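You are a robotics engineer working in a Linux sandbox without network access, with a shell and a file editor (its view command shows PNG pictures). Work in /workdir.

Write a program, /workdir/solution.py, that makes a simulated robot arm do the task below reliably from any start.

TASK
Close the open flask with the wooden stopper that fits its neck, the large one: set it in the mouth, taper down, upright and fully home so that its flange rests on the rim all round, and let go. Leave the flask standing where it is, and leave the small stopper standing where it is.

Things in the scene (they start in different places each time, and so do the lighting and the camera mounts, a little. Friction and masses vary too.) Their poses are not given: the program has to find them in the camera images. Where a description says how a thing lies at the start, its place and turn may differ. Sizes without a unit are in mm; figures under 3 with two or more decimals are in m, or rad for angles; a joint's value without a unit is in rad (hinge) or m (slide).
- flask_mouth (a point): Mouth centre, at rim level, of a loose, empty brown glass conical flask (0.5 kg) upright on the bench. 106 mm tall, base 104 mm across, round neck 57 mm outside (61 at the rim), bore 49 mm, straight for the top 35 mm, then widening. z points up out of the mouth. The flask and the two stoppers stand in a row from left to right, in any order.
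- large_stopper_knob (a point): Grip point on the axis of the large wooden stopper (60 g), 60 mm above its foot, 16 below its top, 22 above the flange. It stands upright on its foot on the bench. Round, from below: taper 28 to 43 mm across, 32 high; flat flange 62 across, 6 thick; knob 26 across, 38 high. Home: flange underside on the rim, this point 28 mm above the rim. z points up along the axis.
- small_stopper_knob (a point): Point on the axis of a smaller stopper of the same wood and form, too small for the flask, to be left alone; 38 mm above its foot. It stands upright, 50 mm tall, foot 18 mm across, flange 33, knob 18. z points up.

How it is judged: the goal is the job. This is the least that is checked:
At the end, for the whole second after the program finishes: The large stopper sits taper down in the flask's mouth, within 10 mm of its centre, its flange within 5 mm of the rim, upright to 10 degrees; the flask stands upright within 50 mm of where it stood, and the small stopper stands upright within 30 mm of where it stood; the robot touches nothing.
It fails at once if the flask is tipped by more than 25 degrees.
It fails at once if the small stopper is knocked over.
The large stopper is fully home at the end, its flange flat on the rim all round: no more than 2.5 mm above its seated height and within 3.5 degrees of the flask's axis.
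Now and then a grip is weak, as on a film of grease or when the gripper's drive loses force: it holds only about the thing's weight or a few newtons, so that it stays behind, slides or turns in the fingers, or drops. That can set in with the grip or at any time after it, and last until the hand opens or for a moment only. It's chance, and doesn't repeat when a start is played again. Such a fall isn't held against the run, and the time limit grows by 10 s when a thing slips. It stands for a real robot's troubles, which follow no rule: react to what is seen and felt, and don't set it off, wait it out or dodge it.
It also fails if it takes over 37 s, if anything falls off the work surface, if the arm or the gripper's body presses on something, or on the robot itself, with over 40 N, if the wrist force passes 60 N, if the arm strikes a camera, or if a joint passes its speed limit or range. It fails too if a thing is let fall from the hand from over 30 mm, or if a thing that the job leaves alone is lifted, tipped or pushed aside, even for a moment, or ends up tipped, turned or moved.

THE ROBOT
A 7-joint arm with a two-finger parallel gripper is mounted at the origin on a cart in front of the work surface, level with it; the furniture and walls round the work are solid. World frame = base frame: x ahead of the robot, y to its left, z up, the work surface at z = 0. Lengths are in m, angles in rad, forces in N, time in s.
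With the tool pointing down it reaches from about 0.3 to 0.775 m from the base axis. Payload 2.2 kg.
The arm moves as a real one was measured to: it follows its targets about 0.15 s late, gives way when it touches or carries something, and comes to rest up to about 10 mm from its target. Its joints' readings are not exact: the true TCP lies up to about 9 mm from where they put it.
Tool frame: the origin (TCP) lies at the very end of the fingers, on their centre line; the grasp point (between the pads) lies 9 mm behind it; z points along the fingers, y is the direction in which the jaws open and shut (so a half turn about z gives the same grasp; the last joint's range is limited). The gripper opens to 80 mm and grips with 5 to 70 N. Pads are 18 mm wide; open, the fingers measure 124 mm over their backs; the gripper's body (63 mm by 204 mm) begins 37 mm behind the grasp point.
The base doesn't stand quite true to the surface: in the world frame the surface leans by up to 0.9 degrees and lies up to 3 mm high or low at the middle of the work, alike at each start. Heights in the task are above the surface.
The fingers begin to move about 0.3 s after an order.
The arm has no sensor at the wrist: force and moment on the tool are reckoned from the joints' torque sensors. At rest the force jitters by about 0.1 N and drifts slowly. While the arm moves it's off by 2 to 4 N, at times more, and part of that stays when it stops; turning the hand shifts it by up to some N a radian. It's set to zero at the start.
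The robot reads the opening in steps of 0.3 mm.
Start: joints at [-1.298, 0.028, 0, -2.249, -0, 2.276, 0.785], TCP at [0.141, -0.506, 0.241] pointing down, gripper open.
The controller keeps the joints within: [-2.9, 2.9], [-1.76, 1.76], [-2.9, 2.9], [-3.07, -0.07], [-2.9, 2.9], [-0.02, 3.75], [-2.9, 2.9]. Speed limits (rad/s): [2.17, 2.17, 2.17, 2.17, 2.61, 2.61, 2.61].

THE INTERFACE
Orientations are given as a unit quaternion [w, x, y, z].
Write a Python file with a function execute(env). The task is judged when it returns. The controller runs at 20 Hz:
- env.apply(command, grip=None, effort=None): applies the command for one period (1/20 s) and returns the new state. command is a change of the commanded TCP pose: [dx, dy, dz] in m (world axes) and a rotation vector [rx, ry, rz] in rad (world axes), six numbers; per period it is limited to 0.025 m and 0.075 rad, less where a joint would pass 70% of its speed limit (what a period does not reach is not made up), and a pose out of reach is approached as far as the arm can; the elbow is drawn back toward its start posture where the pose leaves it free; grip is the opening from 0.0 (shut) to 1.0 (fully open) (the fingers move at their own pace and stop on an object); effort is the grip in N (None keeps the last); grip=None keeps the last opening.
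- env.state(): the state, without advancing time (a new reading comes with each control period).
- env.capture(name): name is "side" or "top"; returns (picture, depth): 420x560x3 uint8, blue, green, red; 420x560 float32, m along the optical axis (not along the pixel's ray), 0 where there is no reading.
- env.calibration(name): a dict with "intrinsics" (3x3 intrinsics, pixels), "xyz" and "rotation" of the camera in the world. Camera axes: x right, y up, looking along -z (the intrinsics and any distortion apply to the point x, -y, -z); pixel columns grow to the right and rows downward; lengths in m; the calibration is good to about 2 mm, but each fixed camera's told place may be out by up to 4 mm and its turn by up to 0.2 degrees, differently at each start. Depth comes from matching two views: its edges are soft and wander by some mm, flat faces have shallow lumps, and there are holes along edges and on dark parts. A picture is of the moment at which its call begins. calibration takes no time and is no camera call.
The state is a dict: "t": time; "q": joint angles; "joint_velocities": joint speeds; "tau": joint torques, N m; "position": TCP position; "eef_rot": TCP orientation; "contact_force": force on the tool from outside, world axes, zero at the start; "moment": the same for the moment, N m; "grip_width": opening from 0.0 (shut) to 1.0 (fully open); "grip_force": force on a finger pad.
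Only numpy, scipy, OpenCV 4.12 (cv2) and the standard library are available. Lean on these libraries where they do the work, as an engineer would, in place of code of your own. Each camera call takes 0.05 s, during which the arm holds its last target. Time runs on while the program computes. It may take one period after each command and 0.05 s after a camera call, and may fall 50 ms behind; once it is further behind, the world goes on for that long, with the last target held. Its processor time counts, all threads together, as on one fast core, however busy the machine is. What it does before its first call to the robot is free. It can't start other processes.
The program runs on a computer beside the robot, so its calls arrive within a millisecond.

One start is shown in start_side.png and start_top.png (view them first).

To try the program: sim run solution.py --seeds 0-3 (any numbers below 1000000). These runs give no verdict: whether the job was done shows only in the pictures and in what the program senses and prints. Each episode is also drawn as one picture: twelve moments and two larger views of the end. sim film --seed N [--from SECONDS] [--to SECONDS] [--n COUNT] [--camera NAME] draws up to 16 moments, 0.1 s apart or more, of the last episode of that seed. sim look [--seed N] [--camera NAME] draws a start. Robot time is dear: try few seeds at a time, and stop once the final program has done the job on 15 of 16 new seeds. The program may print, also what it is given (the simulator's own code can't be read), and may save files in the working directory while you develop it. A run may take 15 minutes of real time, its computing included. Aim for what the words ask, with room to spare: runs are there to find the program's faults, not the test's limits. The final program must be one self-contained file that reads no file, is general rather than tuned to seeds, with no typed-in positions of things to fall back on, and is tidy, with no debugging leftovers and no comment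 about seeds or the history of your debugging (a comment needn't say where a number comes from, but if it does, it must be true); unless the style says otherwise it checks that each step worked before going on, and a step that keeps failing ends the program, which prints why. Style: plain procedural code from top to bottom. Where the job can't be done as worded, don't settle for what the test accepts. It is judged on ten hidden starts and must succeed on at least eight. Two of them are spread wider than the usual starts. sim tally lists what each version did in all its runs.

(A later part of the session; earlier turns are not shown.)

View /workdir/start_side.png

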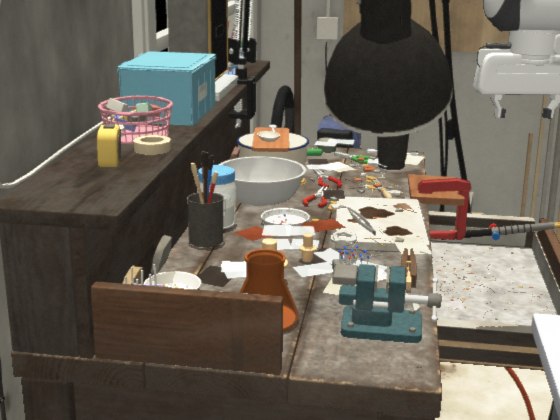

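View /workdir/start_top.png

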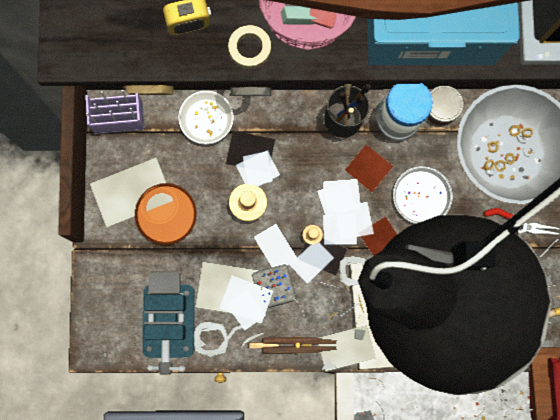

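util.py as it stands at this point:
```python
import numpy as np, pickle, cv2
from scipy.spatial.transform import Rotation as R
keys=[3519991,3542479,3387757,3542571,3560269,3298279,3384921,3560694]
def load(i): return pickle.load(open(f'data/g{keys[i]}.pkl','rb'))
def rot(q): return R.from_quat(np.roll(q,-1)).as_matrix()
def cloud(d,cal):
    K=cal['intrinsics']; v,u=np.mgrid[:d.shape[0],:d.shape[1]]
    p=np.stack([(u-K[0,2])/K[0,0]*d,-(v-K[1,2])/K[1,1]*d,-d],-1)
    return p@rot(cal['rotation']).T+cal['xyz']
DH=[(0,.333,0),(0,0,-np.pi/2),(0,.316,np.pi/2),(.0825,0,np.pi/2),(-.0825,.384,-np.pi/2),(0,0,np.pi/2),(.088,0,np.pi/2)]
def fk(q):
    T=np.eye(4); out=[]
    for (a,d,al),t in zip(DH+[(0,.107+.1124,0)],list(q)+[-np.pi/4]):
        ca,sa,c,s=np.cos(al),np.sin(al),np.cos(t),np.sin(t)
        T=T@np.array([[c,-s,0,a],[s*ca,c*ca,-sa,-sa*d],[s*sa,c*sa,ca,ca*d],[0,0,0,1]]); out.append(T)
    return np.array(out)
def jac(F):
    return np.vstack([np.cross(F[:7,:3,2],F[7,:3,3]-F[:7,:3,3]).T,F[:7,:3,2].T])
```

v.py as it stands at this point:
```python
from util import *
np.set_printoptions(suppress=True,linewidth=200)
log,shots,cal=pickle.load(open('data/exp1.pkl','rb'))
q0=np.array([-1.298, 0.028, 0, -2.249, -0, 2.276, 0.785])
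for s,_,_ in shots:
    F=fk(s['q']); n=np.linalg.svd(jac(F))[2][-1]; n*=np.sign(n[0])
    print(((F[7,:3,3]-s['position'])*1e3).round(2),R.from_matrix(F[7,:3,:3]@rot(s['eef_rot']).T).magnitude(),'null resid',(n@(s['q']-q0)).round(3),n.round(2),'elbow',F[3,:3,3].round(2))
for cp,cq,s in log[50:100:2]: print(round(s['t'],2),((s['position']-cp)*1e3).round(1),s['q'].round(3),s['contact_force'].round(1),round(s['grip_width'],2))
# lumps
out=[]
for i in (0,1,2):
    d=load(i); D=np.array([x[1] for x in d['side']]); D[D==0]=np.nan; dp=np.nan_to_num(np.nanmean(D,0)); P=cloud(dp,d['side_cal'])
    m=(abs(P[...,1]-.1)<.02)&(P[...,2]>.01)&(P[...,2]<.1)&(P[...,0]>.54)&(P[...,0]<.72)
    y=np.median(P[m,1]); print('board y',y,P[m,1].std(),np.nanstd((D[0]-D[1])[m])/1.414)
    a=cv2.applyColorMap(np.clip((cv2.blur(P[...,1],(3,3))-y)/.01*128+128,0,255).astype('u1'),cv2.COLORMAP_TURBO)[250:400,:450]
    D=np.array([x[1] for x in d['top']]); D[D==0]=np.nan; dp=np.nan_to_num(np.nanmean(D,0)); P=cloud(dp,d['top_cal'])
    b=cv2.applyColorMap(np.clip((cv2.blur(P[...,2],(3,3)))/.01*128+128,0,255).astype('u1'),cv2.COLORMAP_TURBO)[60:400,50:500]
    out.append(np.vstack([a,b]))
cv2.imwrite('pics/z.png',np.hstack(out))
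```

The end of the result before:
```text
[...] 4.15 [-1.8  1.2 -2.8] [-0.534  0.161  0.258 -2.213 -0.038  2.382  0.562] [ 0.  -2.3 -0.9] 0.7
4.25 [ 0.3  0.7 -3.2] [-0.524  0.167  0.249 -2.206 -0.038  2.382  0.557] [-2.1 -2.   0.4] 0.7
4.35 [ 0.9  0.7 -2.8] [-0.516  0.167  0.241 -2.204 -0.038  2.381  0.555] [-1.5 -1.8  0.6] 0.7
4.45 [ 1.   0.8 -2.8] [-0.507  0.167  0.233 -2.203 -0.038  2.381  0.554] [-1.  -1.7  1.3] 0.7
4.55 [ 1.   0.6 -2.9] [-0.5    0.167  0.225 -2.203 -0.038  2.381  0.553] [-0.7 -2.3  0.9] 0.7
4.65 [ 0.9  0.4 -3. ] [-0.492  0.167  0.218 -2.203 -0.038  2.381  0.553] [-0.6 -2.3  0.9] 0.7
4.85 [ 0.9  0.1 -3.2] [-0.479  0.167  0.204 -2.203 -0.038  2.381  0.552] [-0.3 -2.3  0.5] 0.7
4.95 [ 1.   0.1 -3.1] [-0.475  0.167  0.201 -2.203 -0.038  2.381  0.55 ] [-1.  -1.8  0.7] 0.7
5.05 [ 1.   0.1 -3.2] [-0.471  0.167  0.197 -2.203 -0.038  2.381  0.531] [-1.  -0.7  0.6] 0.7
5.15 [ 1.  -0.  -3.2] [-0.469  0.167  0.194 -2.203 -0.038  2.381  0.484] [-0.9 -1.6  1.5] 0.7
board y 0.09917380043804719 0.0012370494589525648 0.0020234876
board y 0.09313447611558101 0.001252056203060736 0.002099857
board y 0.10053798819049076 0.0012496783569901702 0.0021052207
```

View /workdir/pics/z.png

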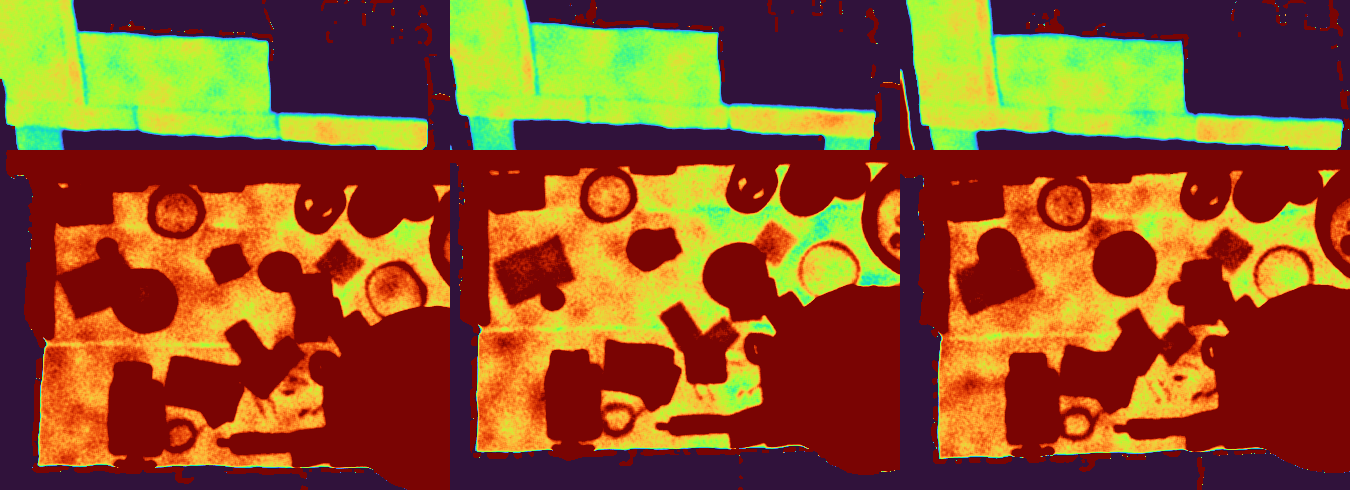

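```bash
cd /workdir; cat > v.py <<'E'
from util import *
np.set_printoptions(suppress=True,linewidth=200)
log,shots,cal=pickle.load(open('data/exp1.pkl','rb'))
W=np.zeros((640,1900,3),'u1')
cols=[(255,0,0),(0,255,0),(0,0,255),(255,255,0),(255,0,255),(0,255,255),(255,255,255),(128,128,255),(255,128,128),(128,255,128)]
for j,(s,_,(im,dp)) in enumerate(shots[1:]):
    g=cv2.morphologyEx(dp,cv2.MORPH_GRADIENT,np.ones((3,3)))
    P=cloud(dp,cal['side'])[(dp>0)&(g<.02)]
    L=(P-s['position']-[-.002,0,0])@rot(s['eef_rot'])*1e3
    L=L[(abs(L[:,0])<70)&(abs(L[:,1])<120)&(L[:,2]>-190)&(L[:,2]<10)]
    def put(x,y):
        ok=(x>=0)&(x<1900)&(y>=0)&(y<640); W[y[ok].astype(int),x[ok].astype(int)]=cols[j]
    put(L[:,1]*3+380,L[:,2]*3+600)
    m=(abs(L[:,1])<25); put(L[m,0]*3+980,L[m,2]*3+600)
    m=(abs(L[:,1])>50)&(abs(L[:,1])<90); put(L[m,0]*3+1280,L[m,2]*3+600)
    m=(L[:,2]>-85)&(L[:,2]<-55); put(L[m,0]*3+1500,L[m,1]*3+320)
    m=(L[:,2]>-150)&(L[:,2]<-125); put(L[m,0]*3+1740,L[m,1]*3+320)
for z in range(0,200,20): W[600-3*z,::4]=150; cv2.putText(W,str(z),(0,600-3*z),0,.4,(255,255,255))
for x in (380,980,1280,1500,1740): W[::4,x]=150
rows=[]
fl=[(247,265),(262,200),(249,235),(244,210),(290,225),(243,235),(253,250),(252,235)]
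r1=[];r2=[]
for i in range(8):
    im=load(i)['side'][0][0]; u,v=fl[i]; c=cv2.resize(im[v-60:v+50,u-47:u+48],None,fx=2.5,fy=2.5,interpolation=0)[:,:237]
    lab=cv2.cvtColor(c,cv2.COLOR_BGR2HSV); 
    r1.append(c); m=np.zeros_like(c); h,s,v=[lab[...,k] for k in range(3)]
    m[...,2]=255*((h>=6)&(h<=15)&(s>160)); m[...,1]=255*((h>=14)&(h<=30)&(s>65)&(s<160)&(v>90)); r2.append(m)
B=np.vstack([np.hstack(r1),np.hstack(r2)])
cv2.imwrite('pics/z.png',np.vstack([W[:,:1896],B]))
st=[(331,182),(247,160),(147,158),(302,249),(174,195),(297,237),(366,215),(343,175)]
ft=[(195,211),(333,186),(275,175),(292,173),(306,233),(214,199),(179,202),(243,190)]
for i in range(8):
    h=cv2.cvtColor(cv2.blur(load(i)['top'][0][0],(3,3)),cv2.COLOR_BGR2HSV); u,v=st[i];a,b=ft[i]
    print(h[v+13,u],h[v,u-14],h[v-3,u],'fl',h[b+15,a],h[b+29,a],'paper',h[190,125])
E
python3 -W ignore v.py
```

View /workdir/pics/z.png

```text
[ 24  72 253] [ 22  84 251] [ 23  80 252] fl [ 12 180 208] [ 11 209 117] paper [ 28  26 234]
[ 23 105 247] [ 25  92 253] [ 25  91 252] fl [ 12 199 199] [ 11 185 134] paper [ 27  21 245]
[ 25  86 252] [ 26  82 253] [ 26  70 255] fl [ 12 207 190] [ 10 183  96] paper [ 27  28 239]
[ 26  56 254] [ 27  53 254] [ 25  65 253] fl [ 13 170 219] [ 11 198 107] paper [ 27  25 232]
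[ 26  72 252] [ 26  72 252] [ 27  63 252] fl [ 13 189 219] [ 12 201 175] paper [ 26  38 207]
[ 29  51 252] [ 28  63 252] [ 25  75 252] fl [ 13 190 223] [ 11 165 108] paper [ 27  33 209]
[ 27  52 253] [ 27  55 252] [ 26  56 252] fl [ 13 167 228] [ 11 179 111] paper [ 27  25 230]
[ 25  82 253] [ 26  73 254] [ 26  73 253] fl [ 13 182 217] [ 11 211 116] paper [ 27  32 229]
```

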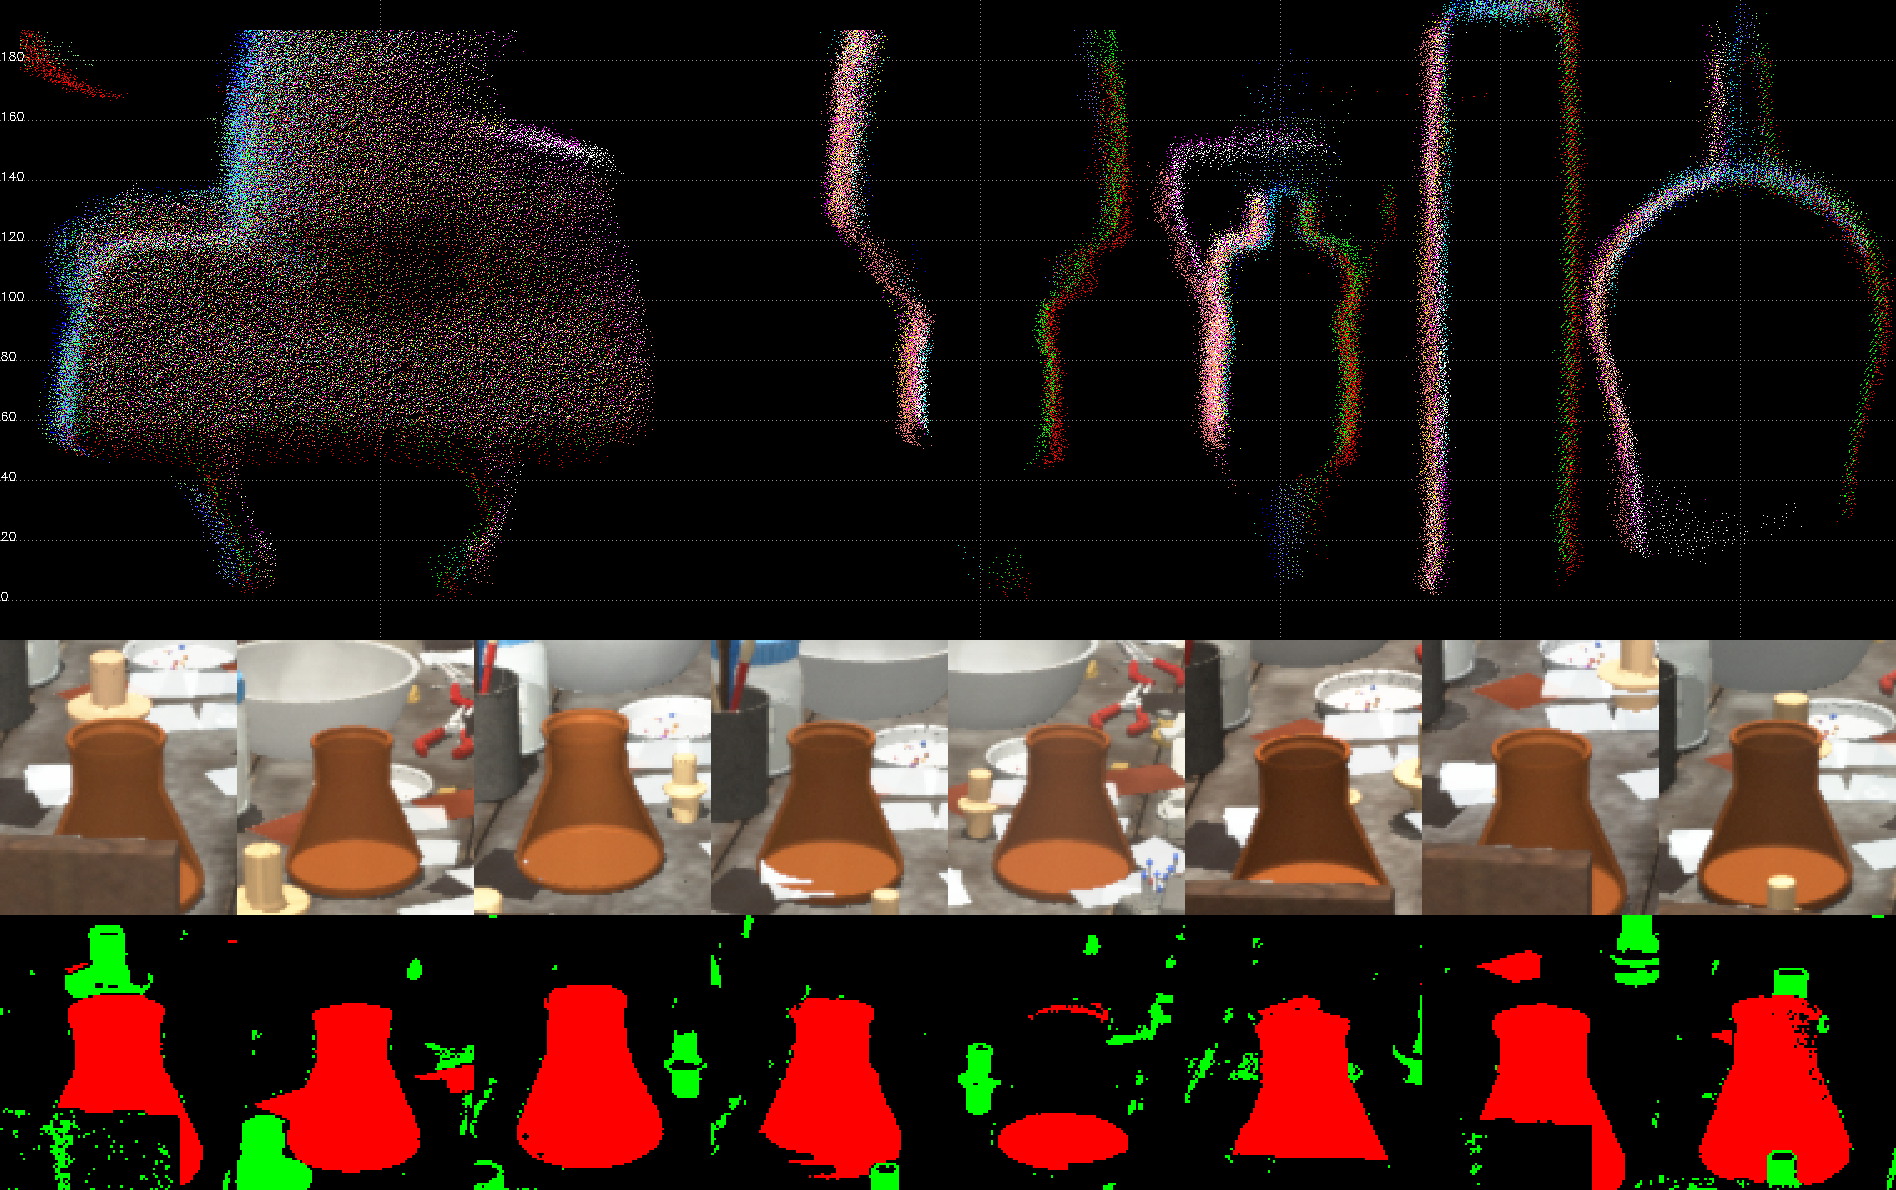

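```bash
cd /workdir; cat > part_vision.py <<'E'
"""Close the flask with the large stopper.

The top camera finds the flask and the stopper. The side camera then measures the hand
before the grasp, and the held stopper against the flask's neck before it is set in, which
takes out the errors of the arm's readings and of the camera mounts. Every move is checked
against a distance map of the scene. A stopper that slips is looked for and picked up again.
"""
from collections import deque

import cv2
import numpy as np
from scipy import ndimage
from scipy.optimize import least_squares
from scipy.spatial.transform import Rotation

UP = np.array([0.0, 0.0, 1.0])

# Round things as (radius, height) from the foot up.
STOPPER = np.array([(0, 0), (14, 0), (21.5, 32), (31, 32), (31, 38), (13, 38), (13, 76), (0, 76)]) / 1e3
FLASK = np.array([(0, 0), (50, 0), (52, 3), (52, 8), (28.5, 71), (28.5, 101), (30.5, 101),
                  (30.5, 106), (0, 106)]) / 1e3
RIM = 0.106                 # above the flask's foot
FLANGE = 0.032              # underside, above the stopper's foot
KNOB = 0.058                # where the pads take the stopper, above its foot
KNOB_WIDTH = 0.026
WORK_LOW = np.array([0.30, -0.60])      # the part of the bench that is searched
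WORK_HIGH = np.array([0.78, 0.15])


def unit(v):
    return v / np.linalg.norm(v)


def angle(a, b):
    return np.arccos(np.clip(a @ b, -1, 1))


def matrix(wxyz):
    return Rotation.from_quat(np.roll(wxyz, -1)).as_matrix()


def turn(rotvec):
    return Rotation.from_rotvec(rotvec).as_matrix()


def frame_along(axis):
    """The smallest rotation that takes z to axis."""
    return Rotation.align_vectors([axis], [UP])[0].as_matrix()


# ---------------------------------------------------------------- seeing

def look(env, name, frames=2):
    """A camera's picture and world points, averaged over a few frames."""
    shots = [env.capture(name) for _ in range(frames)]
    calibration = env.calibration(name)
    depths = np.array([depth for _, depth in shots])
    depth = depths.sum(0) / np.maximum((depths > 0).sum(0), 1).astype(np.float32)
    picture = np.mean([picture for picture, _ in shots], 0, dtype=np.float32)
    k = calibration["intrinsics"]
    axes = matrix(calibration["rotation"]) * [1, -1, -1]
    rows, columns = np.indices(depth.shape, np.float32)
    local = cv2.merge([columns * depth, rows * depth, depth])
    points = cv2.transform(local, np.c_[axes @ np.linalg.inv(k), calibration["xyz"]])
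    step = cv2.morphologyEx(depth, cv2.MORPH_GRADIENT, np.ones((3, 3), np.uint8))
    hue, saturation, value = cv2.split(cv2.cvtColor(cv2.blur(picture, (3, 3)), cv2.COLOR_BGR2HSV))
    return {"picture": picture, "points": points, "k": k, "axes": axes, "eye": calibration["xyz"],
            "read": depth > 0, "smooth": (depth > 0) & (step < 0.03),
            "wood": (hue > 30) & (hue < 70) & (saturation > 0.14) & (value > 70),
            "brown": (hue > 12) & (hue < 32) & (saturation > 0.45)}


def project(view, points):
    pixels = (points - view["eye"]) @ view["axes"] @ view["k"].T
    return pixels[..., :2] / pixels[..., 2:]


def points_near(view, centre, radius, mask):
    """The masked world points within radius of centre."""
    u, v = project(view, centre).astype(int)
    half = int(1.2 * radius * view["k"][0, 0] / np.linalg.norm(centre - view["eye"]))
    window = np.s_[max(v - half, 0):max(v + half, 0), max(u - half, 0):max(u + half, 0)]
    points = view["points"][window][mask[window]].astype(float)
    return points[np.linalg.norm(points - centre, axis=1) < radius]


def shape_distance(shape, foot, axis, points):
    """Signed distance of points from a round thing."""
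    height = (points - foot) @ axis
    radius = np.linalg.norm(points - foot - height[:, None] * axis, axis=1)
    dr, dh = np.diff(shape, axis=0).T[:, :, None]
    r, h = radius - shape[:-1, :1], height - shape[:-1, 1:]
    along = np.clip((r * dr + h * dh) / (dr * dr + dh * dh), 0, 1)
    distance = np.sqrt(((r - along * dr) ** 2 + (h - along * dh) ** 2).min(0))
    return np.where(radius < np.interp(height, shape[:, 1], shape[:, 0]), -distance, distance)


def fit(residuals, guess):
    """Robust least squares on residuals in metres; returns the parameters and the cost."""
    result = least_squares(lambda x: residuals(x) / 0.003, guess, loss="cauchy", x_scale="jac",
                           ftol=1e-3, max_nfev=15)
    return result.x, result.cost


def thin(points, count):
    return points[::len(points) // count + 1]


def outline(view, shape, foot, axis):
    """The outline of a round thing in a picture, in pixels."""
    zoom = 6
    around = np.linspace(0, 2 * np.pi, 48, endpoint=False)
    circle = np.c_[np.cos(around), np.sin(around)] @ frame_along(axis).T[:2]
    rings = project(view, foot + shape[:, 1, None, None] * axis + shape[:, 0, None, None] * circle)
    corner = rings.min((0, 1)) - 1
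    rings = np.rint((rings - corner) * zoom).astype(np.int32)
    canvas = np.zeros(rings.max((0, 1))[::-1] + zoom, np.uint8)
    for lower, upper in zip(rings, rings[1:]):
        cv2.fillConvexPoly(canvas, cv2.convexHull(np.vstack([lower, upper])), 1)
    contour = max(cv2.findContours(canvas, cv2.RETR_EXTERNAL, cv2.CHAIN_APPROX_NONE)[0], key=len)
    return contour[::zoom, 0] / zoom + corner


def snap(view, shape, foot, axis):
    """Shift a thing across the line of sight until its outline lies on the picture's edges.

    Returns the new foot and the mean edge strength, from 0 to 1."""
    pixels = outline(view, shape, foot, axis)
    tangent = np.roll(pixels, -1, 0) - np.roll(pixels, 1, 0)
    normal = tangent[:, ::-1] * [1, -1] / (np.linalg.norm(tangent, axis=1, keepdims=True) + 1e-9)
    shift = np.zeros(2)
    for pitch, count in ((1.0, 5), (0.25, 4)):
        shifts = shift + pitch * np.mgrid[-count:count + 1, -count:count + 1].reshape(2, -1).T
        inner, outer = (cv2.remap(view["picture"], (shifts[:, None] + pixels + side * normal).astype(np.float32),
                                  None, cv2.INTER_LINEAR) for side in (-0.8, 0.8))
        contrast = np.linalg.norm(outer - inner, axis=2)
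        strength = (contrast / (contrast + 60)).mean(1)
        shift = shifts[strength.argmax()]
    depth = (foot + axis * shape[-1, 1] / 2 - view["eye"]) @ view["axes"][:, 2]
    return foot + view["axes"][:, :2] @ shift * depth / view["k"][0, 0], strength.max()


def agreement(view, shape, foot, axis, colour):
    """The share of the pixels within a thing's outline that have its colour and its depth."""
    inside = np.zeros(view["read"].shape, np.uint8)
    cv2.fillPoly(inside, [np.rint(outline(view, shape, foot, axis)).astype(np.int32)], 1)
    inside = (inside > 0) & view["read"]
    close = np.abs(shape_distance(shape, foot, axis, view["points"][inside])) < 0.006
    return (close & view[colour][inside]).sum() / max(inside.sum(), 1)


def in_work_area(points):
    x, y = points[..., 0], points[..., 1]
    return (x > WORK_LOW[0]) & (x < WORK_HIGH[0]) & (y > WORK_LOW[1]) & (y < WORK_HIGH[1])


def find_bench(top):
    """The bench as z = bench @ (x, y, 1): the lowest large plane near z = 0."""
    points = top["points"]
    points = thin(points[top["smooth"] & in_work_area(points) & (np.abs(points[..., 2]) < 0.02)], 5000)
    terms = np.c_[points[:, :2], np.ones(len(points))]
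    keep = np.ones(len(points), bool)
    for limit in (0.003, 0.002, 0.002, 0.002, 0.002):
        bench = np.linalg.lstsq(terms[keep], points[keep, 2], rcond=None)[0]
        keep = np.abs(points[:, 2] - terms @ bench + limit) < 2.5 * limit
    return bench


def height_above(bench, points):
    return points[..., 2] - points[..., 0] * bench[0] - points[..., 1] * bench[1] - bench[2]


def on_bench(bench, xy, height=0.0):
    return np.r_[xy[:2], bench[:2] @ xy[:2] + bench[2] + height]


def bench_normal(bench):
    return unit(np.r_[-bench[:2], 1])


def slide_to_height(view, bench, point, height):
    """The point on the same line of sight that lies at the given height."""
    eye = height_above(bench, view["eye"])
    return view["eye"] + (point - view["eye"]) * (eye - height) / (eye - height_above(bench, point))


def blobs(top, bench, colour, low, high, least):
    """The world points of each large patch of a colour between two heights."""
    height = height_above(bench, top["points"])
    mask = top["read"] & top[colour] & (height > low) & (height < high) & in_work_area(top["points"])
    opened = cv2.morphologyEx(cv2.morphologyEx(mask.astype(np.uint8), cv2.MORPH_CLOSE, np.ones((2, 2))),
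                              cv2.MORPH_OPEN, np.ones((3, 3)))
    count, labels, stats, _ = cv2.connectedComponentsWithStats(opened)
    return [top["points"][mask & (labels == i)].astype(float)
            for i in range(1, count) if stats[i, cv2.CC_STAT_AREA] > least]


def find_flask(top, bench):
    """The flask's foot as the top camera sees it, or None."""
    axis = bench_normal(bench)
    best, best_share = None, 0.3
    for points in blobs(top, bench, "brown", 0.04, 0.125, 400):
        points = thin(points, 400)
        xy, _ = fit(lambda x: shape_distance(FLASK, on_bench(bench, x), axis, points), points[:, :2].mean(0))
        foot = slide_to_height(top, bench, snap(top, FLASK, on_bench(bench, xy), axis)[0], 0)
        share = agreement(top, FLASK, foot, axis, "brown")
        if share > best_share:
            best, best_share = foot, share
    return best


def measure_flask(side, foot, axis):
    """The flask's foot as the side camera sees it, or None."""
    neck = foot + 0.085 * axis
    points = points_near(side, neck, 0.06, side["smooth"])
    facing = (points - neck)[:, :2] @ unit((side["eye"] - neck)[:2]) > 0
    points = thin(points[facing & (np.abs(shape_distance(FLASK, foot, axis, points)) < 0.018)], 800)
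    if len(points) < 100:
        return None
    xy, _ = fit(lambda x: shape_distance(FLASK, np.r_[x, foot[2]], axis, points), foot[:2])
    seen, _ = fit(lambda x: np.r_[shape_distance(FLASK, x, axis, points), x[2] - foot[2]], np.r_[xy, foot[2]])
    return snap(side, FLASK, seen, axis)[0]


def resting_pose(bench, x, way):
    """Foot and axis of the stopper on the bench, for x = (flange's x, y, heading).

    It rests on its foot (way 0), on its flange and the edge of its foot (1), or on its
    flange and the edge of its top (2)."""
    if way == 0:
        return on_bench(bench, x), bench_normal(bench)
    (r0, h0), (r1, h1) = STOPPER[[1, 3]] if way == 1 else STOPPER[[4, 6]]
    rise = np.arctan2(r1 - r0, h1 - h0)
    axis = np.array([np.cos(x[2]) * np.cos(rise), np.sin(x[2]) * np.cos(rise), np.sin(rise)])
    foot = on_bench(bench, x) - FLANGE * axis * [1, 1, 0]
    return foot + UP * (r0 * np.cos(rise) - h0 * np.sin(rise)), axis


def find_stopper(top, bench):
    """Foot and axis of the large stopper on the bench, standing or lying, or None."""
    patches = blobs(top, bench, "wood", 0.012, 0.09, 400)
    best, best_share = None, 0.45
    for ways in ([0], [1, 2]):
        for patch in patches:
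            points = thin(patch, 250)
            fits = []
            for way in ways:
                def residuals(x):
                    return shape_distance(STOPPER, *resting_pose(bench, x, way), points)
                guesses = [np.r_[np.median(points[:, :2], 0), heading] for heading in np.arange(12) * np.pi / 6]
                guesses.sort(key=lambda x: np.abs(residuals(x)).mean())
                fits += [(*fit(residuals, x), way) for x in guesses[:2 if way else 1]]
            x, _, way = min(fits, key=lambda entry: entry[1])
            foot, axis = resting_pose(bench, x, way)
            share = agreement(top, STOPPER, foot, axis, "wood")
            if share > best_share:
                snapped = snap(top, STOPPER, foot, axis)[0]
                best = slide_to_height(top, bench, snapped, height_above(bench, foot)), axis
                best_share = share
        if best_share > 0.75:
            break
    return best


def measure_stopper(side, foot, axis, pivots):
    """Foot and axis of the stopper near a guess, as the side camera sees it, or None.

    The stopper may have turned about any of the pivot directions."""
    centre = foot + FLANGE * axis
    points = thin(points_near(side, centre, 0.06, side["smooth"] & side["wood"]), 600)
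    if len(points) < 60:
        return None

    def pose(x):
        turned = turn(x[3:] @ pivots) @ axis
        return x[:3] - FLANGE * turned, turned

    x, _ = fit(lambda x: np.r_[shape_distance(STOPPER, *pose(x), points), 0.02 * x[3:]],
               np.r_[centre, np.zeros(len(pivots))])
    for i in range(3, len(x)):
        trials = [x + np.eye(len(x))[i] * lean for lean in np.radians([-6, -4, -2, 0, 2, 4, 6])]
        x = max(trials, key=lambda trial: snap(side, STOPPER, *pose(trial))[1])
    foot, axis = pose(x)
    foot = snap(side, STOPPER, foot, axis)[0]
    return (foot, axis) if agreement(side, STOPPER, foot, axis, "wood") > 0.25 else None


def hand_distance(local):
    """Signed distance from the gripper's body and the wrist above it, in the tool frame."""
    box = np.abs(local - [0, -0.002, -0.083]) - [0.016, 0.095, 0.031]
    body = np.linalg.norm(np.maximum(box, 0), axis=1) + np.minimum(box.max(1), 0) - 0.006
    wrist = np.hypot(np.hypot(local[:, 0], local[:, 1]) - 0.045, np.maximum(local[:, 2] + 0.122, 0))
    return np.where(np.abs(body) < wrist, body, wrist)


def measure_hand(side, state):
    """Where the side camera sees the hand, less where the joints put it, or None."""
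    tool = matrix(state["eef_rot"])
    points = points_near(side, state["position"] - 0.1 * tool[:, 2], 0.13, side["smooth"])
    local = (points - state["position"]) @ tool
    handle = (local[:, 1] > 0.01) & (local[:, 2] < -0.095)
    cable = (local[:, 1] < -0.045) & (np.abs(local[:, 0]) < 0.012) & (local[:, 2] < -0.11)
    local = local[(local[:, 2] > -0.16) & ~handle & ~cable]
    local = thin(local[np.abs(hand_distance(local)) < 0.02], 1200)
    if len(local) < 200:
        return None
    shift, _ = fit(lambda x: np.r_[hand_distance(local - x), x], np.zeros(3))
    return tool @ shift if np.mean(np.abs(hand_distance(local - shift)) < 0.005) > 0.6 else None

E
cat > v.py <<'E'
from util import load,pickle
from part_vision import *
import time
np.set_printoptions(suppress=True,linewidth=200,precision=1)
class Env:
    def __init__(s,d): s.d=d; s.i=0
    def capture(s,n): s.i+=1; return s.d[n][s.i%len(s.d[n])]
    def calibration(s,n): return s.d[n+'_cal']
def crop(view,shape,foot,axis):
    o=outline(view,shape,foot,axis); c=np.rint((o.max(0)+o.min(0))/2).astype(int)-47
    im=cv2.resize(view['picture'][c[1]:c[1]+95,c[0]:c[0]+95].astype('u1'),None,fx=5,fy=5,interpolation=cv2.INTER_CUBIC)
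    for p in o[::2]: cv2.circle(im,tuple(np.rint((p-c)*5+2).astype(int)),1,(0,255,0),-1)
    return cv2.resize(im,(238,238),interpolation=cv2.INTER_AREA)
if __name__=='__main__':
  cols=[]
  for i in range(8):
    env=Env(load(i)); t=time.process_time()
    top=look(env,'top',3); side=look(env,'side',3); t1=time.process_time()
    b=find_bench(top); n=bench_normal(b); f=find_flask(top,b); s=find_stopper(top,b); fs=measure_flask(side,f,n); t2=time.process_time()
    ss=measure_stopper(side,s[0]+fs-f,s[1],np.eye(3)[1:2]); t3=time.process_time()
    print(i,b*1e3,'flask',f*1e3,'st',s[0]*1e3,'side-top',(fs-f)*1e3,'rel err',None if ss is None else ((ss[0]+FLANGE*ss[1]-s[0]-FLANGE*n-fs+f)*1e3,np.degrees(angle(ss[1],n)).round(1)),round(agreement(top,FLASK,f,n,'brown'),2),round(agreement(top,STOPPER,*s,'wood'),2),np.diff([t,t1,t2,t3])*1e3)
    cols.append(np.vstack([crop(top,FLASK,f,n),crop(top,STOPPER,*s),crop(side,FLASK,fs,n),crop(side,STOPPER,*(ss or (s[0]+fs-f,n)))]))
  cv2.imwrite('pics/z.png',np.hstack(cols))
  log,shots,cal=pickle.load(open('data/exp1.pkl','rb'))
  for s,_,sd in shots: print(s['position']*1e3,measure_hand(look(Env({'side':[sd],'side_cal':cal['side']}),'side',1),s)*1e3)
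E
OMP_NUM_THREADS=1 python3 v.py
```

View /workdir/pics/z.png

```text
0 [0.4 4.2 4.7] flask [578.3 -74.7   4.6] st [ 622.7 -296.9    3.7] side-top [-3.8  1.6 -8. ] rel err (array([ 0.2,  1.2, -0.7]), np.float64(1.8)) 0.77 0.85 [137.9 239.8  58. ]
1 [0.1 8.2 3.8] flask [ 584.7 -326.3    1.2] st [ 625.7 -182.4    2.4] side-top [  1.1 -11.5  -1.9] rel err (array([1.3, 0.4, 1.3]), np.float64(0.0)) 0.66 0.83 [114.  275.4  53.2]
2 [2.1 5.3 3.2] flask [ 622.7 -222.5    3.4] st [651.5  -8.9   4.6] side-top [ 1.8  0.6 -7.1] rel err None 0.74 0.83 [ 80.9 214.1   0.5]
3 [0.4 1.6 3.9] flask [ 621.3 -248.     3.8] st [ 490.5 -261.3    3.7] side-top [0.1 2.5 2. ] rel err (array([-1.2,  0.1,  0.7]), np.float64(0.6)) 0.75 0.84 [ 79.3 197.7  53.9]
4 [-2.9  3.3 -0.2] flask [ 544.9 -280.7   -2.7] st [610.  -66.3  -2.2] side-top [ 6.3 -4.2 -0.8] rel err (array([-1.1,  0.6,  0.6]), np.float64(0.4)) 0.71 0.86 [ 69.1 236.1  58.7]
5 [-0.7  4.1  2.4] flask [ 593.3 -120.3    1.5] st [ 521.4 -258.2    1. ] side-top [0.2 1.1 0.1] rel err (array([1.1, 0.3, 1.7]), np.float64(1.0)) 0.8 0.79 [ 59.9 209.6  70. ]
6 [-0.2  0.9  1.4] flask [569.1 -65.9   1.3] st [ 549.7 -378.2    1. ] side-top [-3.   5.8  3.4] rel err (array([-0.1,  1. , -1.4]), np.float64(1.0)) 0.75 0.87 [ 58.8 283.6  70.3]
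7 [2.6 3.5 1.6] flask [ 589.7 -190.4    2.5] st [ 608.2 -353.8    2. ] side-top [-0.1 -2.5 -1.3] rel err None 0.74 0.84 [ 73.  248.1  61.8]
[ 141.2 -504.5  240.4] [ 4.6  1.  -2.7]
[ 530.9 -149.7  197. ] [ 1.5  2.6 -1.3]
[ 531.1 -150.9  196.8] [-2.3  2.1 -1. ]
[ 531.4 -151.4  196. ] [-0.2  3.8 -3.7]
[ 530.9 -152.   195.7] [ 2.2 -0.1 -0.8]
[ 527.6 -151.5  201.1] [ 2.4  0.8 -0.1]
[ 554.3 -282.5  161.5] [ 2.2  1.3 -0.9]
[562.1 -22.1 175.4] [0.5 0.1 0.2]
[561.7 -24.1 196.6] [-0.4  1.5 -3. ]
[598.7 -51.5 181.4] [-2.5  3.4 -7.8]
[ 599.2 -221.8  161.3] [-1.   5.1 -8.1]
```

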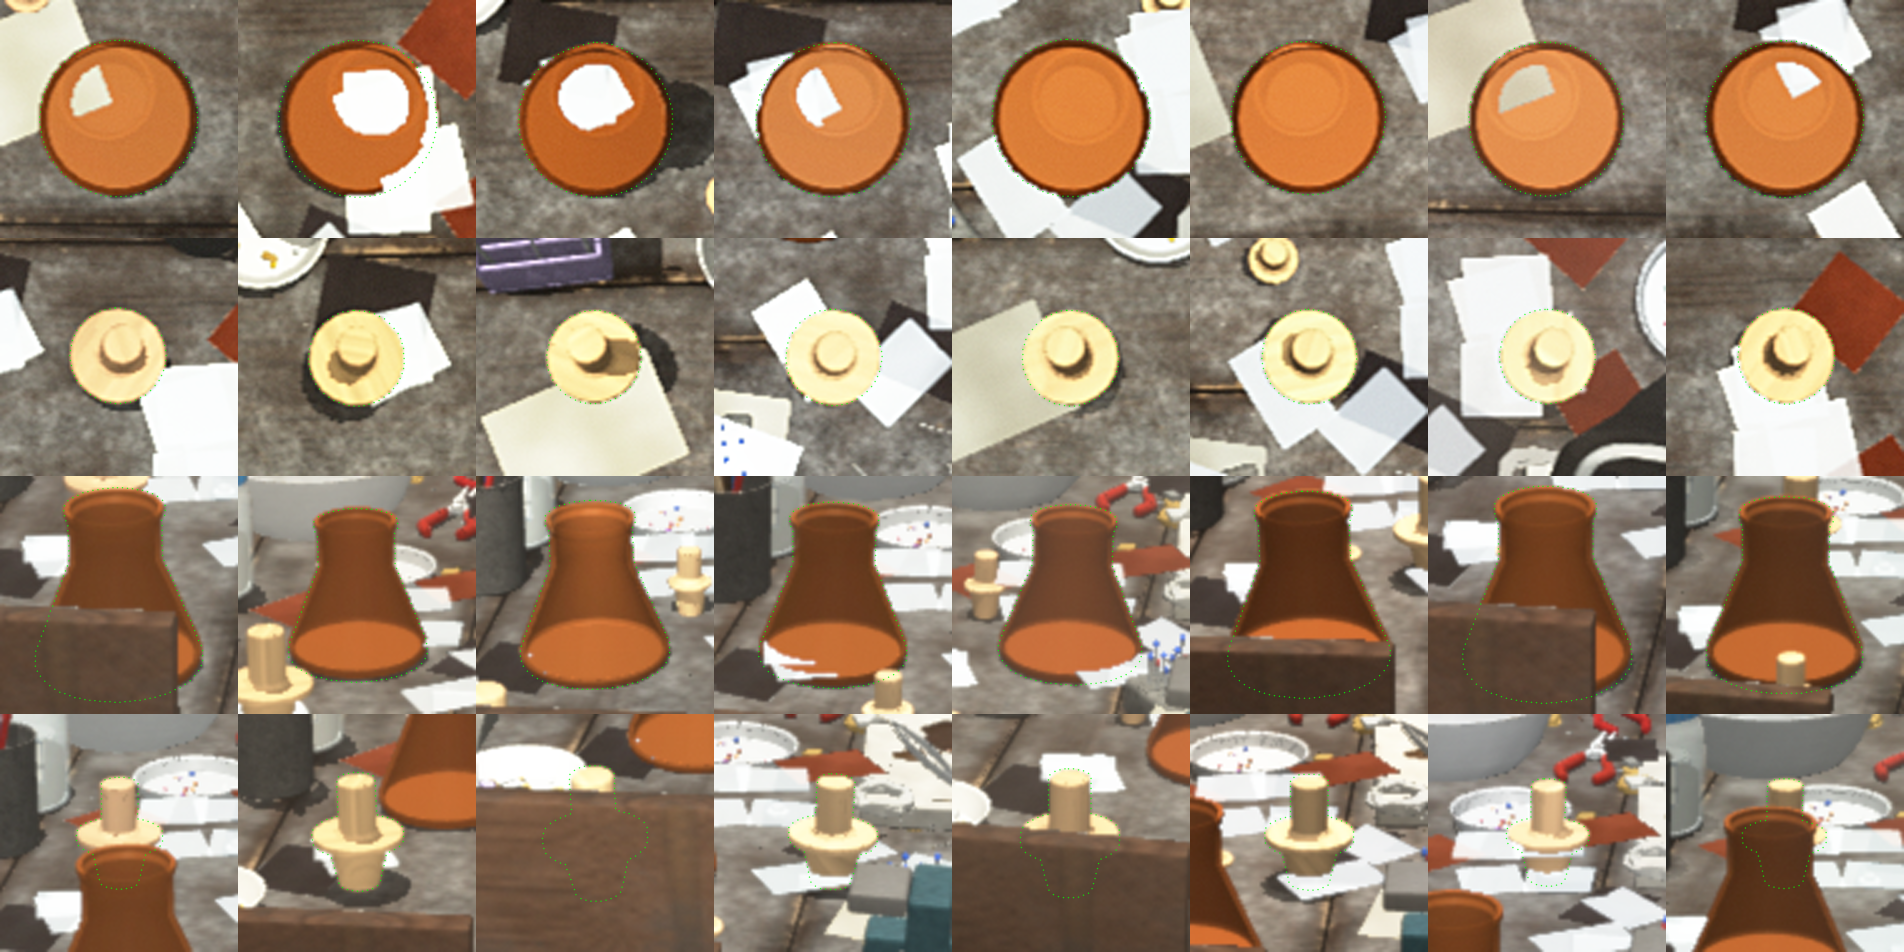

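```bash
cd /workdir; python3 - <<'E'
s=open('part_vision.py').read()
a=s.index('def outline('); b=s.index('def agreement(')
s=s[:a]+'''def outline(view, parts):
    """The outline in a picture of a set of convex parts, each given by its corners."""
    zoom = 6
    parts = [project(view, part) for part in parts]
    corner = np.vstack(parts).min(0) - 1
    parts = [np.rint((part - corner) * zoom).astype(np.int32) for part in parts]
    canvas = np.zeros(np.vstack(parts).max(0)[::-1] + zoom, np.uint8)
    for part in parts:
        cv2.fillConvexPoly(canvas, cv2.convexHull(part), 1)
    contour = max(cv2.findContours(canvas, cv2.RETR_EXTERNAL, cv2.CHAIN_APPROX_NONE)[0], key=len)
    return contour[::zoom, 0] / zoom + corner


def round_outline(view, shape, foot, axis):
    around = np.linspace(0, 2 * np.pi, 48, endpoint=False)
    circle = np.c_[np.cos(around), np.sin(around)] @ frame_along(axis).T[:2]
    rings = foot + shape[:, 1, None, None] * axis + shape[:, 0, None, None] * circle
    return outline(view, np.concatenate([rings[:-1], rings[1:]], axis=1))


def snap(view, pixels, point):
    """Shift a point across the line of sight so that an outline fixed to it lies on edges.

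    Returns the shifted point and the mean edge strength, from 0 to 1."""
    tangent = np.roll(pixels, -1, 0) - np.roll(pixels, 1, 0)
    normal = tangent[:, ::-1] * [1, -1] / (np.linalg.norm(tangent, axis=1, keepdims=True) + 1e-9)
    shift = np.zeros(2)
    for pitch, count in ((1.0, 5), (0.25, 4)):
        shifts = shift + pitch * np.mgrid[-count:count + 1, -count:count + 1].reshape(2, -1).T
        inner, outer = (cv2.remap(view["picture"], (shifts[:, None] + pixels + side * normal).astype(np.float32),
                                  None, cv2.INTER_LINEAR) for side in (-0.8, 0.8))
        contrast = np.linalg.norm(outer - inner, axis=2)
        strength = (contrast / (contrast + 60)).mean(1)
        shift = shifts[strength.argmax()]
    depth = (point - view["eye"]) @ view["axes"][:, 2]
    return point + view["axes"][:, :2] @ shift * depth / view["k"][0, 0], strength.max()


def snap_round(view, shape, foot, axis):
    return snap(view, round_outline(view, shape, foot, axis), foot)


'''+s[b:]
s=s.replace('np.rint(outline(view, shape','np.rint(round_outline(view, shape')
for k in('top, FLASK','side, FLASK','top, STOPPER','side, STOPPER'): s=s.replace('snap('+k,'snap_round('+k)
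a=s.index('def measure_hand(')
s=s[:a]+'''def hand_outline(side, position, tool, opening):
    """The outline of the fingers and of the lower half of the gripper's body."""
    def block(*levels):
        return np.array([(x * sign, y, -back) for back, x, *ends in levels for sign in (-1, 1) for y in ends]) / 1e3

    parts = [block((46, 15, -98, 95), (52, 20, -104, 100), (100, 20, -100, 96))]
    for finger in (block((0, 9, 0, 7), (18, 9, 0, 14)), block((18, 9, 4, 14), (50, 10, 12, 26))):
        parts += [(finger + [0, opening / 2, 0]) * [1, sign, 1] for sign in (-1, 1)]
    pixels = outline(side, [position + part @ tool.T for part in parts])
    cut = cv2.convexHull(project(side, position + parts[0][-4:] @ tool.T).astype(np.float32))
    return np.array([pixel for pixel in pixels if cv2.pointPolygonTest(cut, pixel, True) < -2])


'''+s[a:]
s=s.replace('''    return tool @ shift if np.mean(np.abs(hand_distance(local - shift)) < 0.005) > 0.6 else None
''','''    if np.mean(np.abs(hand_distance(local - shift)) < 0.005) < 0.6:
        return None
    seen = state["position"] + tool @ shift
    return snap(side, hand_outline(side, seen, tool, state["grip_width"] * STROKE), seen)[0] - state["position"]
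''').replace("np.r_[hand_distance(local - x), x]","np.r_[hand_distance(local - x), np.tile(x[2], 20)]").replace("WORK_LOW =","STROKE = 0.080              # the gripper's full opening\nWORK_LOW =")
open('part_vision.py','w').write(s)
E
sed -i 's/o=outline(/o=round_outline(/' v.py; cp v.py tv.py
cat > v.py <<'E'
from tv import *
log,shots,cal=pickle.load(open('data/exp1.pkl','rb')); ims=[]
for s,_,sd in shots:
    view=look(Env({'side':[sd],'side_cal':cal['side']}),'side',1); e=measure_hand(view,s); print(s['position']*1e3,e*1e3)
    o=hand_outline(view,s['position']+e,matrix(s['eef_rot']),s['grip_width']*.08)
    c=np.rint((o.max(0)+o.min(0))/2).astype(int)-[80,55]
    im=cv2.resize(cv2.getRectSubPix(view['picture'].astype('u1'),(160,110),tuple(c+[79.5,54.5])),None,fx=3,fy=3,interpolation=cv2.INTER_CUBIC)
    for p in o[::2]: cv2.circle(im,tuple(np.rint((p-c)*3+1).astype(int)),1,(0,255,0),-1)
    ims.append(im)
ims.append(im*0)
cv2.imwrite('pics/z.png',np.vstack([np.hstack(ims[i:i+4]) for i in (0,4,8)]))
E
python3 v.py
```

View /workdir/pics/z.png

```text
[ 141.2 -504.5  240.4] [ 8.8  2.  -2.1]
[ 530.9 -149.7  197. ] [-0.4  3.6 -3.5]
[ 531.1 -150.9  196.8] [-2.   3.  -2.7]
[ 531.4 -151.4  196. ] [-0.   3.2 -1.8]
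[ 530.9 -152.   195.7] [-4.3 -0.2 -1.2]
[ 527.6 -151.5  201.1] [-2.7  1.3 -2.7]
[ 554.3 -282.5  161.5] [-4.6  1.3 -2.4]
[562.1 -22.1 175.4] [-3.7  0.4 -1.9]
[561.7 -24.1 196.6] [-5.5  1.1 -1.8]
[598.7 -51.5 181.4] [-1.5  2.8 -3. ]
[ 599.2 -221.8  161.3] [ 0.9  4.3 -2.5]
```

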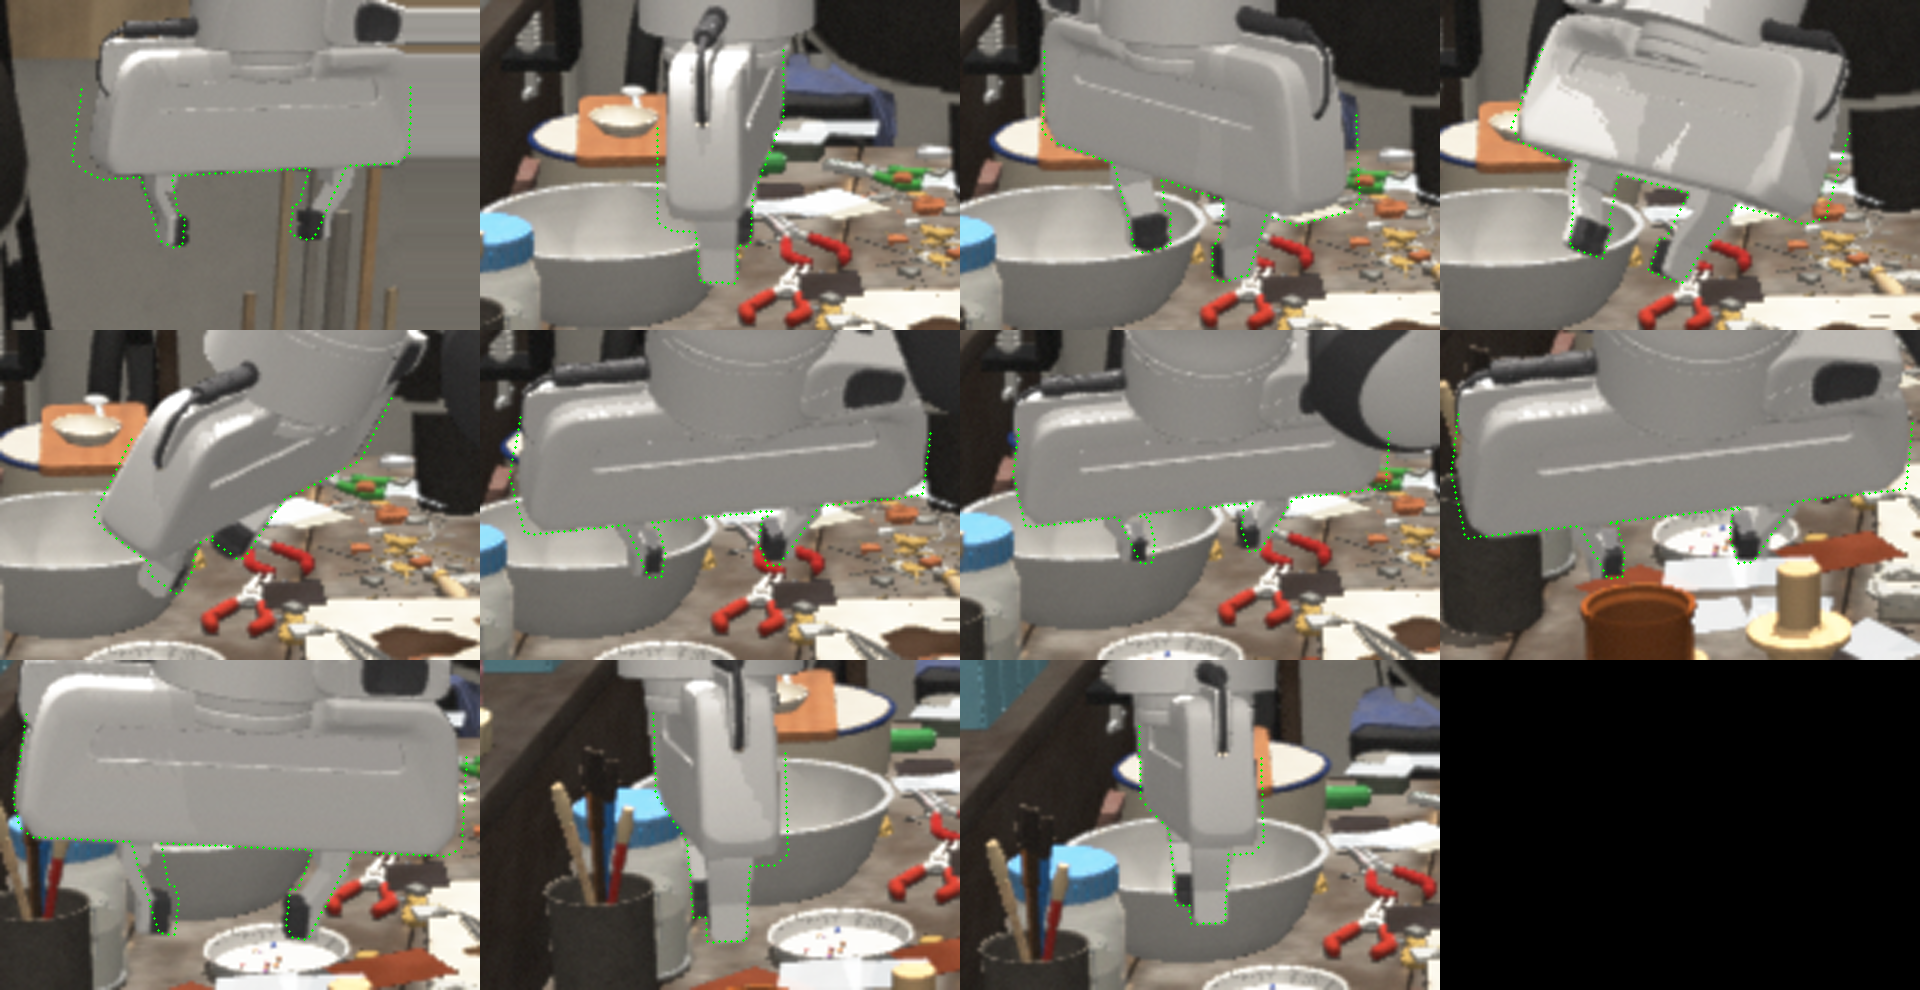

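```bash
cd /workdir; cat > fith.py <<'E'
from tv import *
log,shots,cal=pickle.load(open('data/exp1.pkl','rb'))
V=[(s,look(Env({'side':[sd],'side_cal':cal['side']}),'side',1)) for s,_,sd in shots[1:]]
def ol(side,position,tool,opening,p):
    def block(*levels):
        return np.array([(x * sign, y, -back) for back, x, *ends in levels for sign in (-1, 1) for y in ends]) / 1e3
    parts = [block((46, p[0], -p[1], p[2]), (p[3], p[4], -p[5], p[6]), (100, p[7], -p[8], p[9]))]
    for finger in (block((0, p[10], 0, p[11]), (18, p[10], 0, p[12])), block((18, p[10], p[13], p[12]), (50, p[14], p[15], p[16]))):
        parts += [(finger + [0, opening / 2, 0]) * [1, sign, 1] for sign in (-1, 1)]
    pixels = outline(side, [position + part @ tool.T for part in parts])
    cut = cv2.convexHull(project(side, position + parts[0][-4:] @ tool.T).astype(np.float32))
    return np.array([pixel for pixel in pixels if cv2.pointPolygonTest(cut, pixel, True) < -2])
def sc(p,ret=False):
    r=[snap(v,ol(v,s['position']+[-.001,.001,-.002],matrix(s['eef_rot']),s['grip_width']*.08,p),s['position']+[-.001,.001,-.002]) for s,v in V]
    if ret: return [(a-s['position'])*1e3 for (a,_),(s,_) in zip(r,V)]
    return np.mean([x[1] for x in r])
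p=np.array([12,94,93,52,17,100,98,17,95,93,9,8,14,6,10,15,26.]); best=sc(p)
for st in (2,2,1,1):
    for i in range(len(p)):
        for sg in (1,-1):
            while 1:
                t=p.copy(); t[i]+=sg*st; c=sc(t)
                if c>best: p,best=t,c
                else: break
    print(p,best)
print(np.array(sc(p,True)))
L=[]
for s,side in V:
    tool=matrix(s['eef_rot']); pts=points_near(side, s["position"] - 0.1 * tool[:, 2], 0.13, side["smooth"]); local=(pts-s['position'])@tool
    handle = (local[:, 1] > 0.01) & (local[:, 2] < -0.095)
    cable = (local[:, 1] < -0.045) & (np.abs(local[:, 0]) < 0.012) & (local[:, 2] < -0.11)
    local = local[(local[:, 2] > -0.16) & ~handle & ~cable]; L.append((thin(local[np.abs(hand_distance(local))<.02],1200),tool))
def hd(local,p):
    box = np.abs(local - [0, p[0], -0.083]) - [p[1], p[2], p[3]]; box[:,1]-=p[5]*(local[:,2]+.083)
    body = np.linalg.norm(np.maximum(box, 0), axis=1) + np.minimum(box.max(1), 0) - 0.006
    wrist = np.hypot(np.hypot(local[:, 0], local[:, 1]) - p[4], np.maximum(local[:, 2] + 0.122, 0))
    return np.where(np.abs(body) < wrist, body, wrist)
x=least_squares(lambda x:np.concatenate([hd(l-x[6:]@t,x) for l,t in L])/.003,[0,.015,.095,.031,.044,.05,0,0,0],loss='cauchy').x; print(x*1e3)
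for l,t in L: print(fit(lambda e:hd(l-e@t,x),np.zeros(3))[0]*1e3)
E
python3 fith.py
```

```text
[ 16.  96.  91.  52.  17. 100. 108.  19.  97.  93.   9.   8.  20.   6.  12.  13.  28.] 0.4063694
[ 16.  88.  91.  52.  17. 100. 106.  19.  97.  95.   9.  12.  18.  10.  12.  13.  32.] 0.41896397
[ 17.  88.  92.  52.  17. 100. 102.  19.  97.  95.   8.  13.  18.  10.  12.  12.  32.] 0.428219
[ 17.  88.  93.  52.  17. 100. 102.  19.  97.  95.   8.  13.  18.  10.  12.  13.  32.] 0.42849374
[[-1.4  1.4 -3.1]
 [-0.6  1.3 -2.7]
 [ 0.9  1.2 -2. ]
 [-1.4  1.4 -3.1]
 [-2.1  0.6 -1.3]
 [-0.1  0.9 -1.6]
 [-2.7  0.6 -1.4]
 [-2.4  0.6 -1.4]
 [-1.4  1.  -2. ]
 [ 1.5  1.4 -2.3]]
[ 915.1   11.6 1007.2   30.5   43.2  115.9   -0.6    5.7    0.9]
[-0.5  5.8  2. ]
[-1.2  6.3 -0. ]
[ 1.1  7.  -1.3]
[ 0.2  3.5 -2.4]
[ 0.3  4.2 -1.8]
[ 0.   4.7 -2.1]
[-1.9  3.4 -1.4]
[-2.5  5.1 -2.7]
[-1.8  6.6 -3.7]
[-0.4  8.2 -4.6]
```

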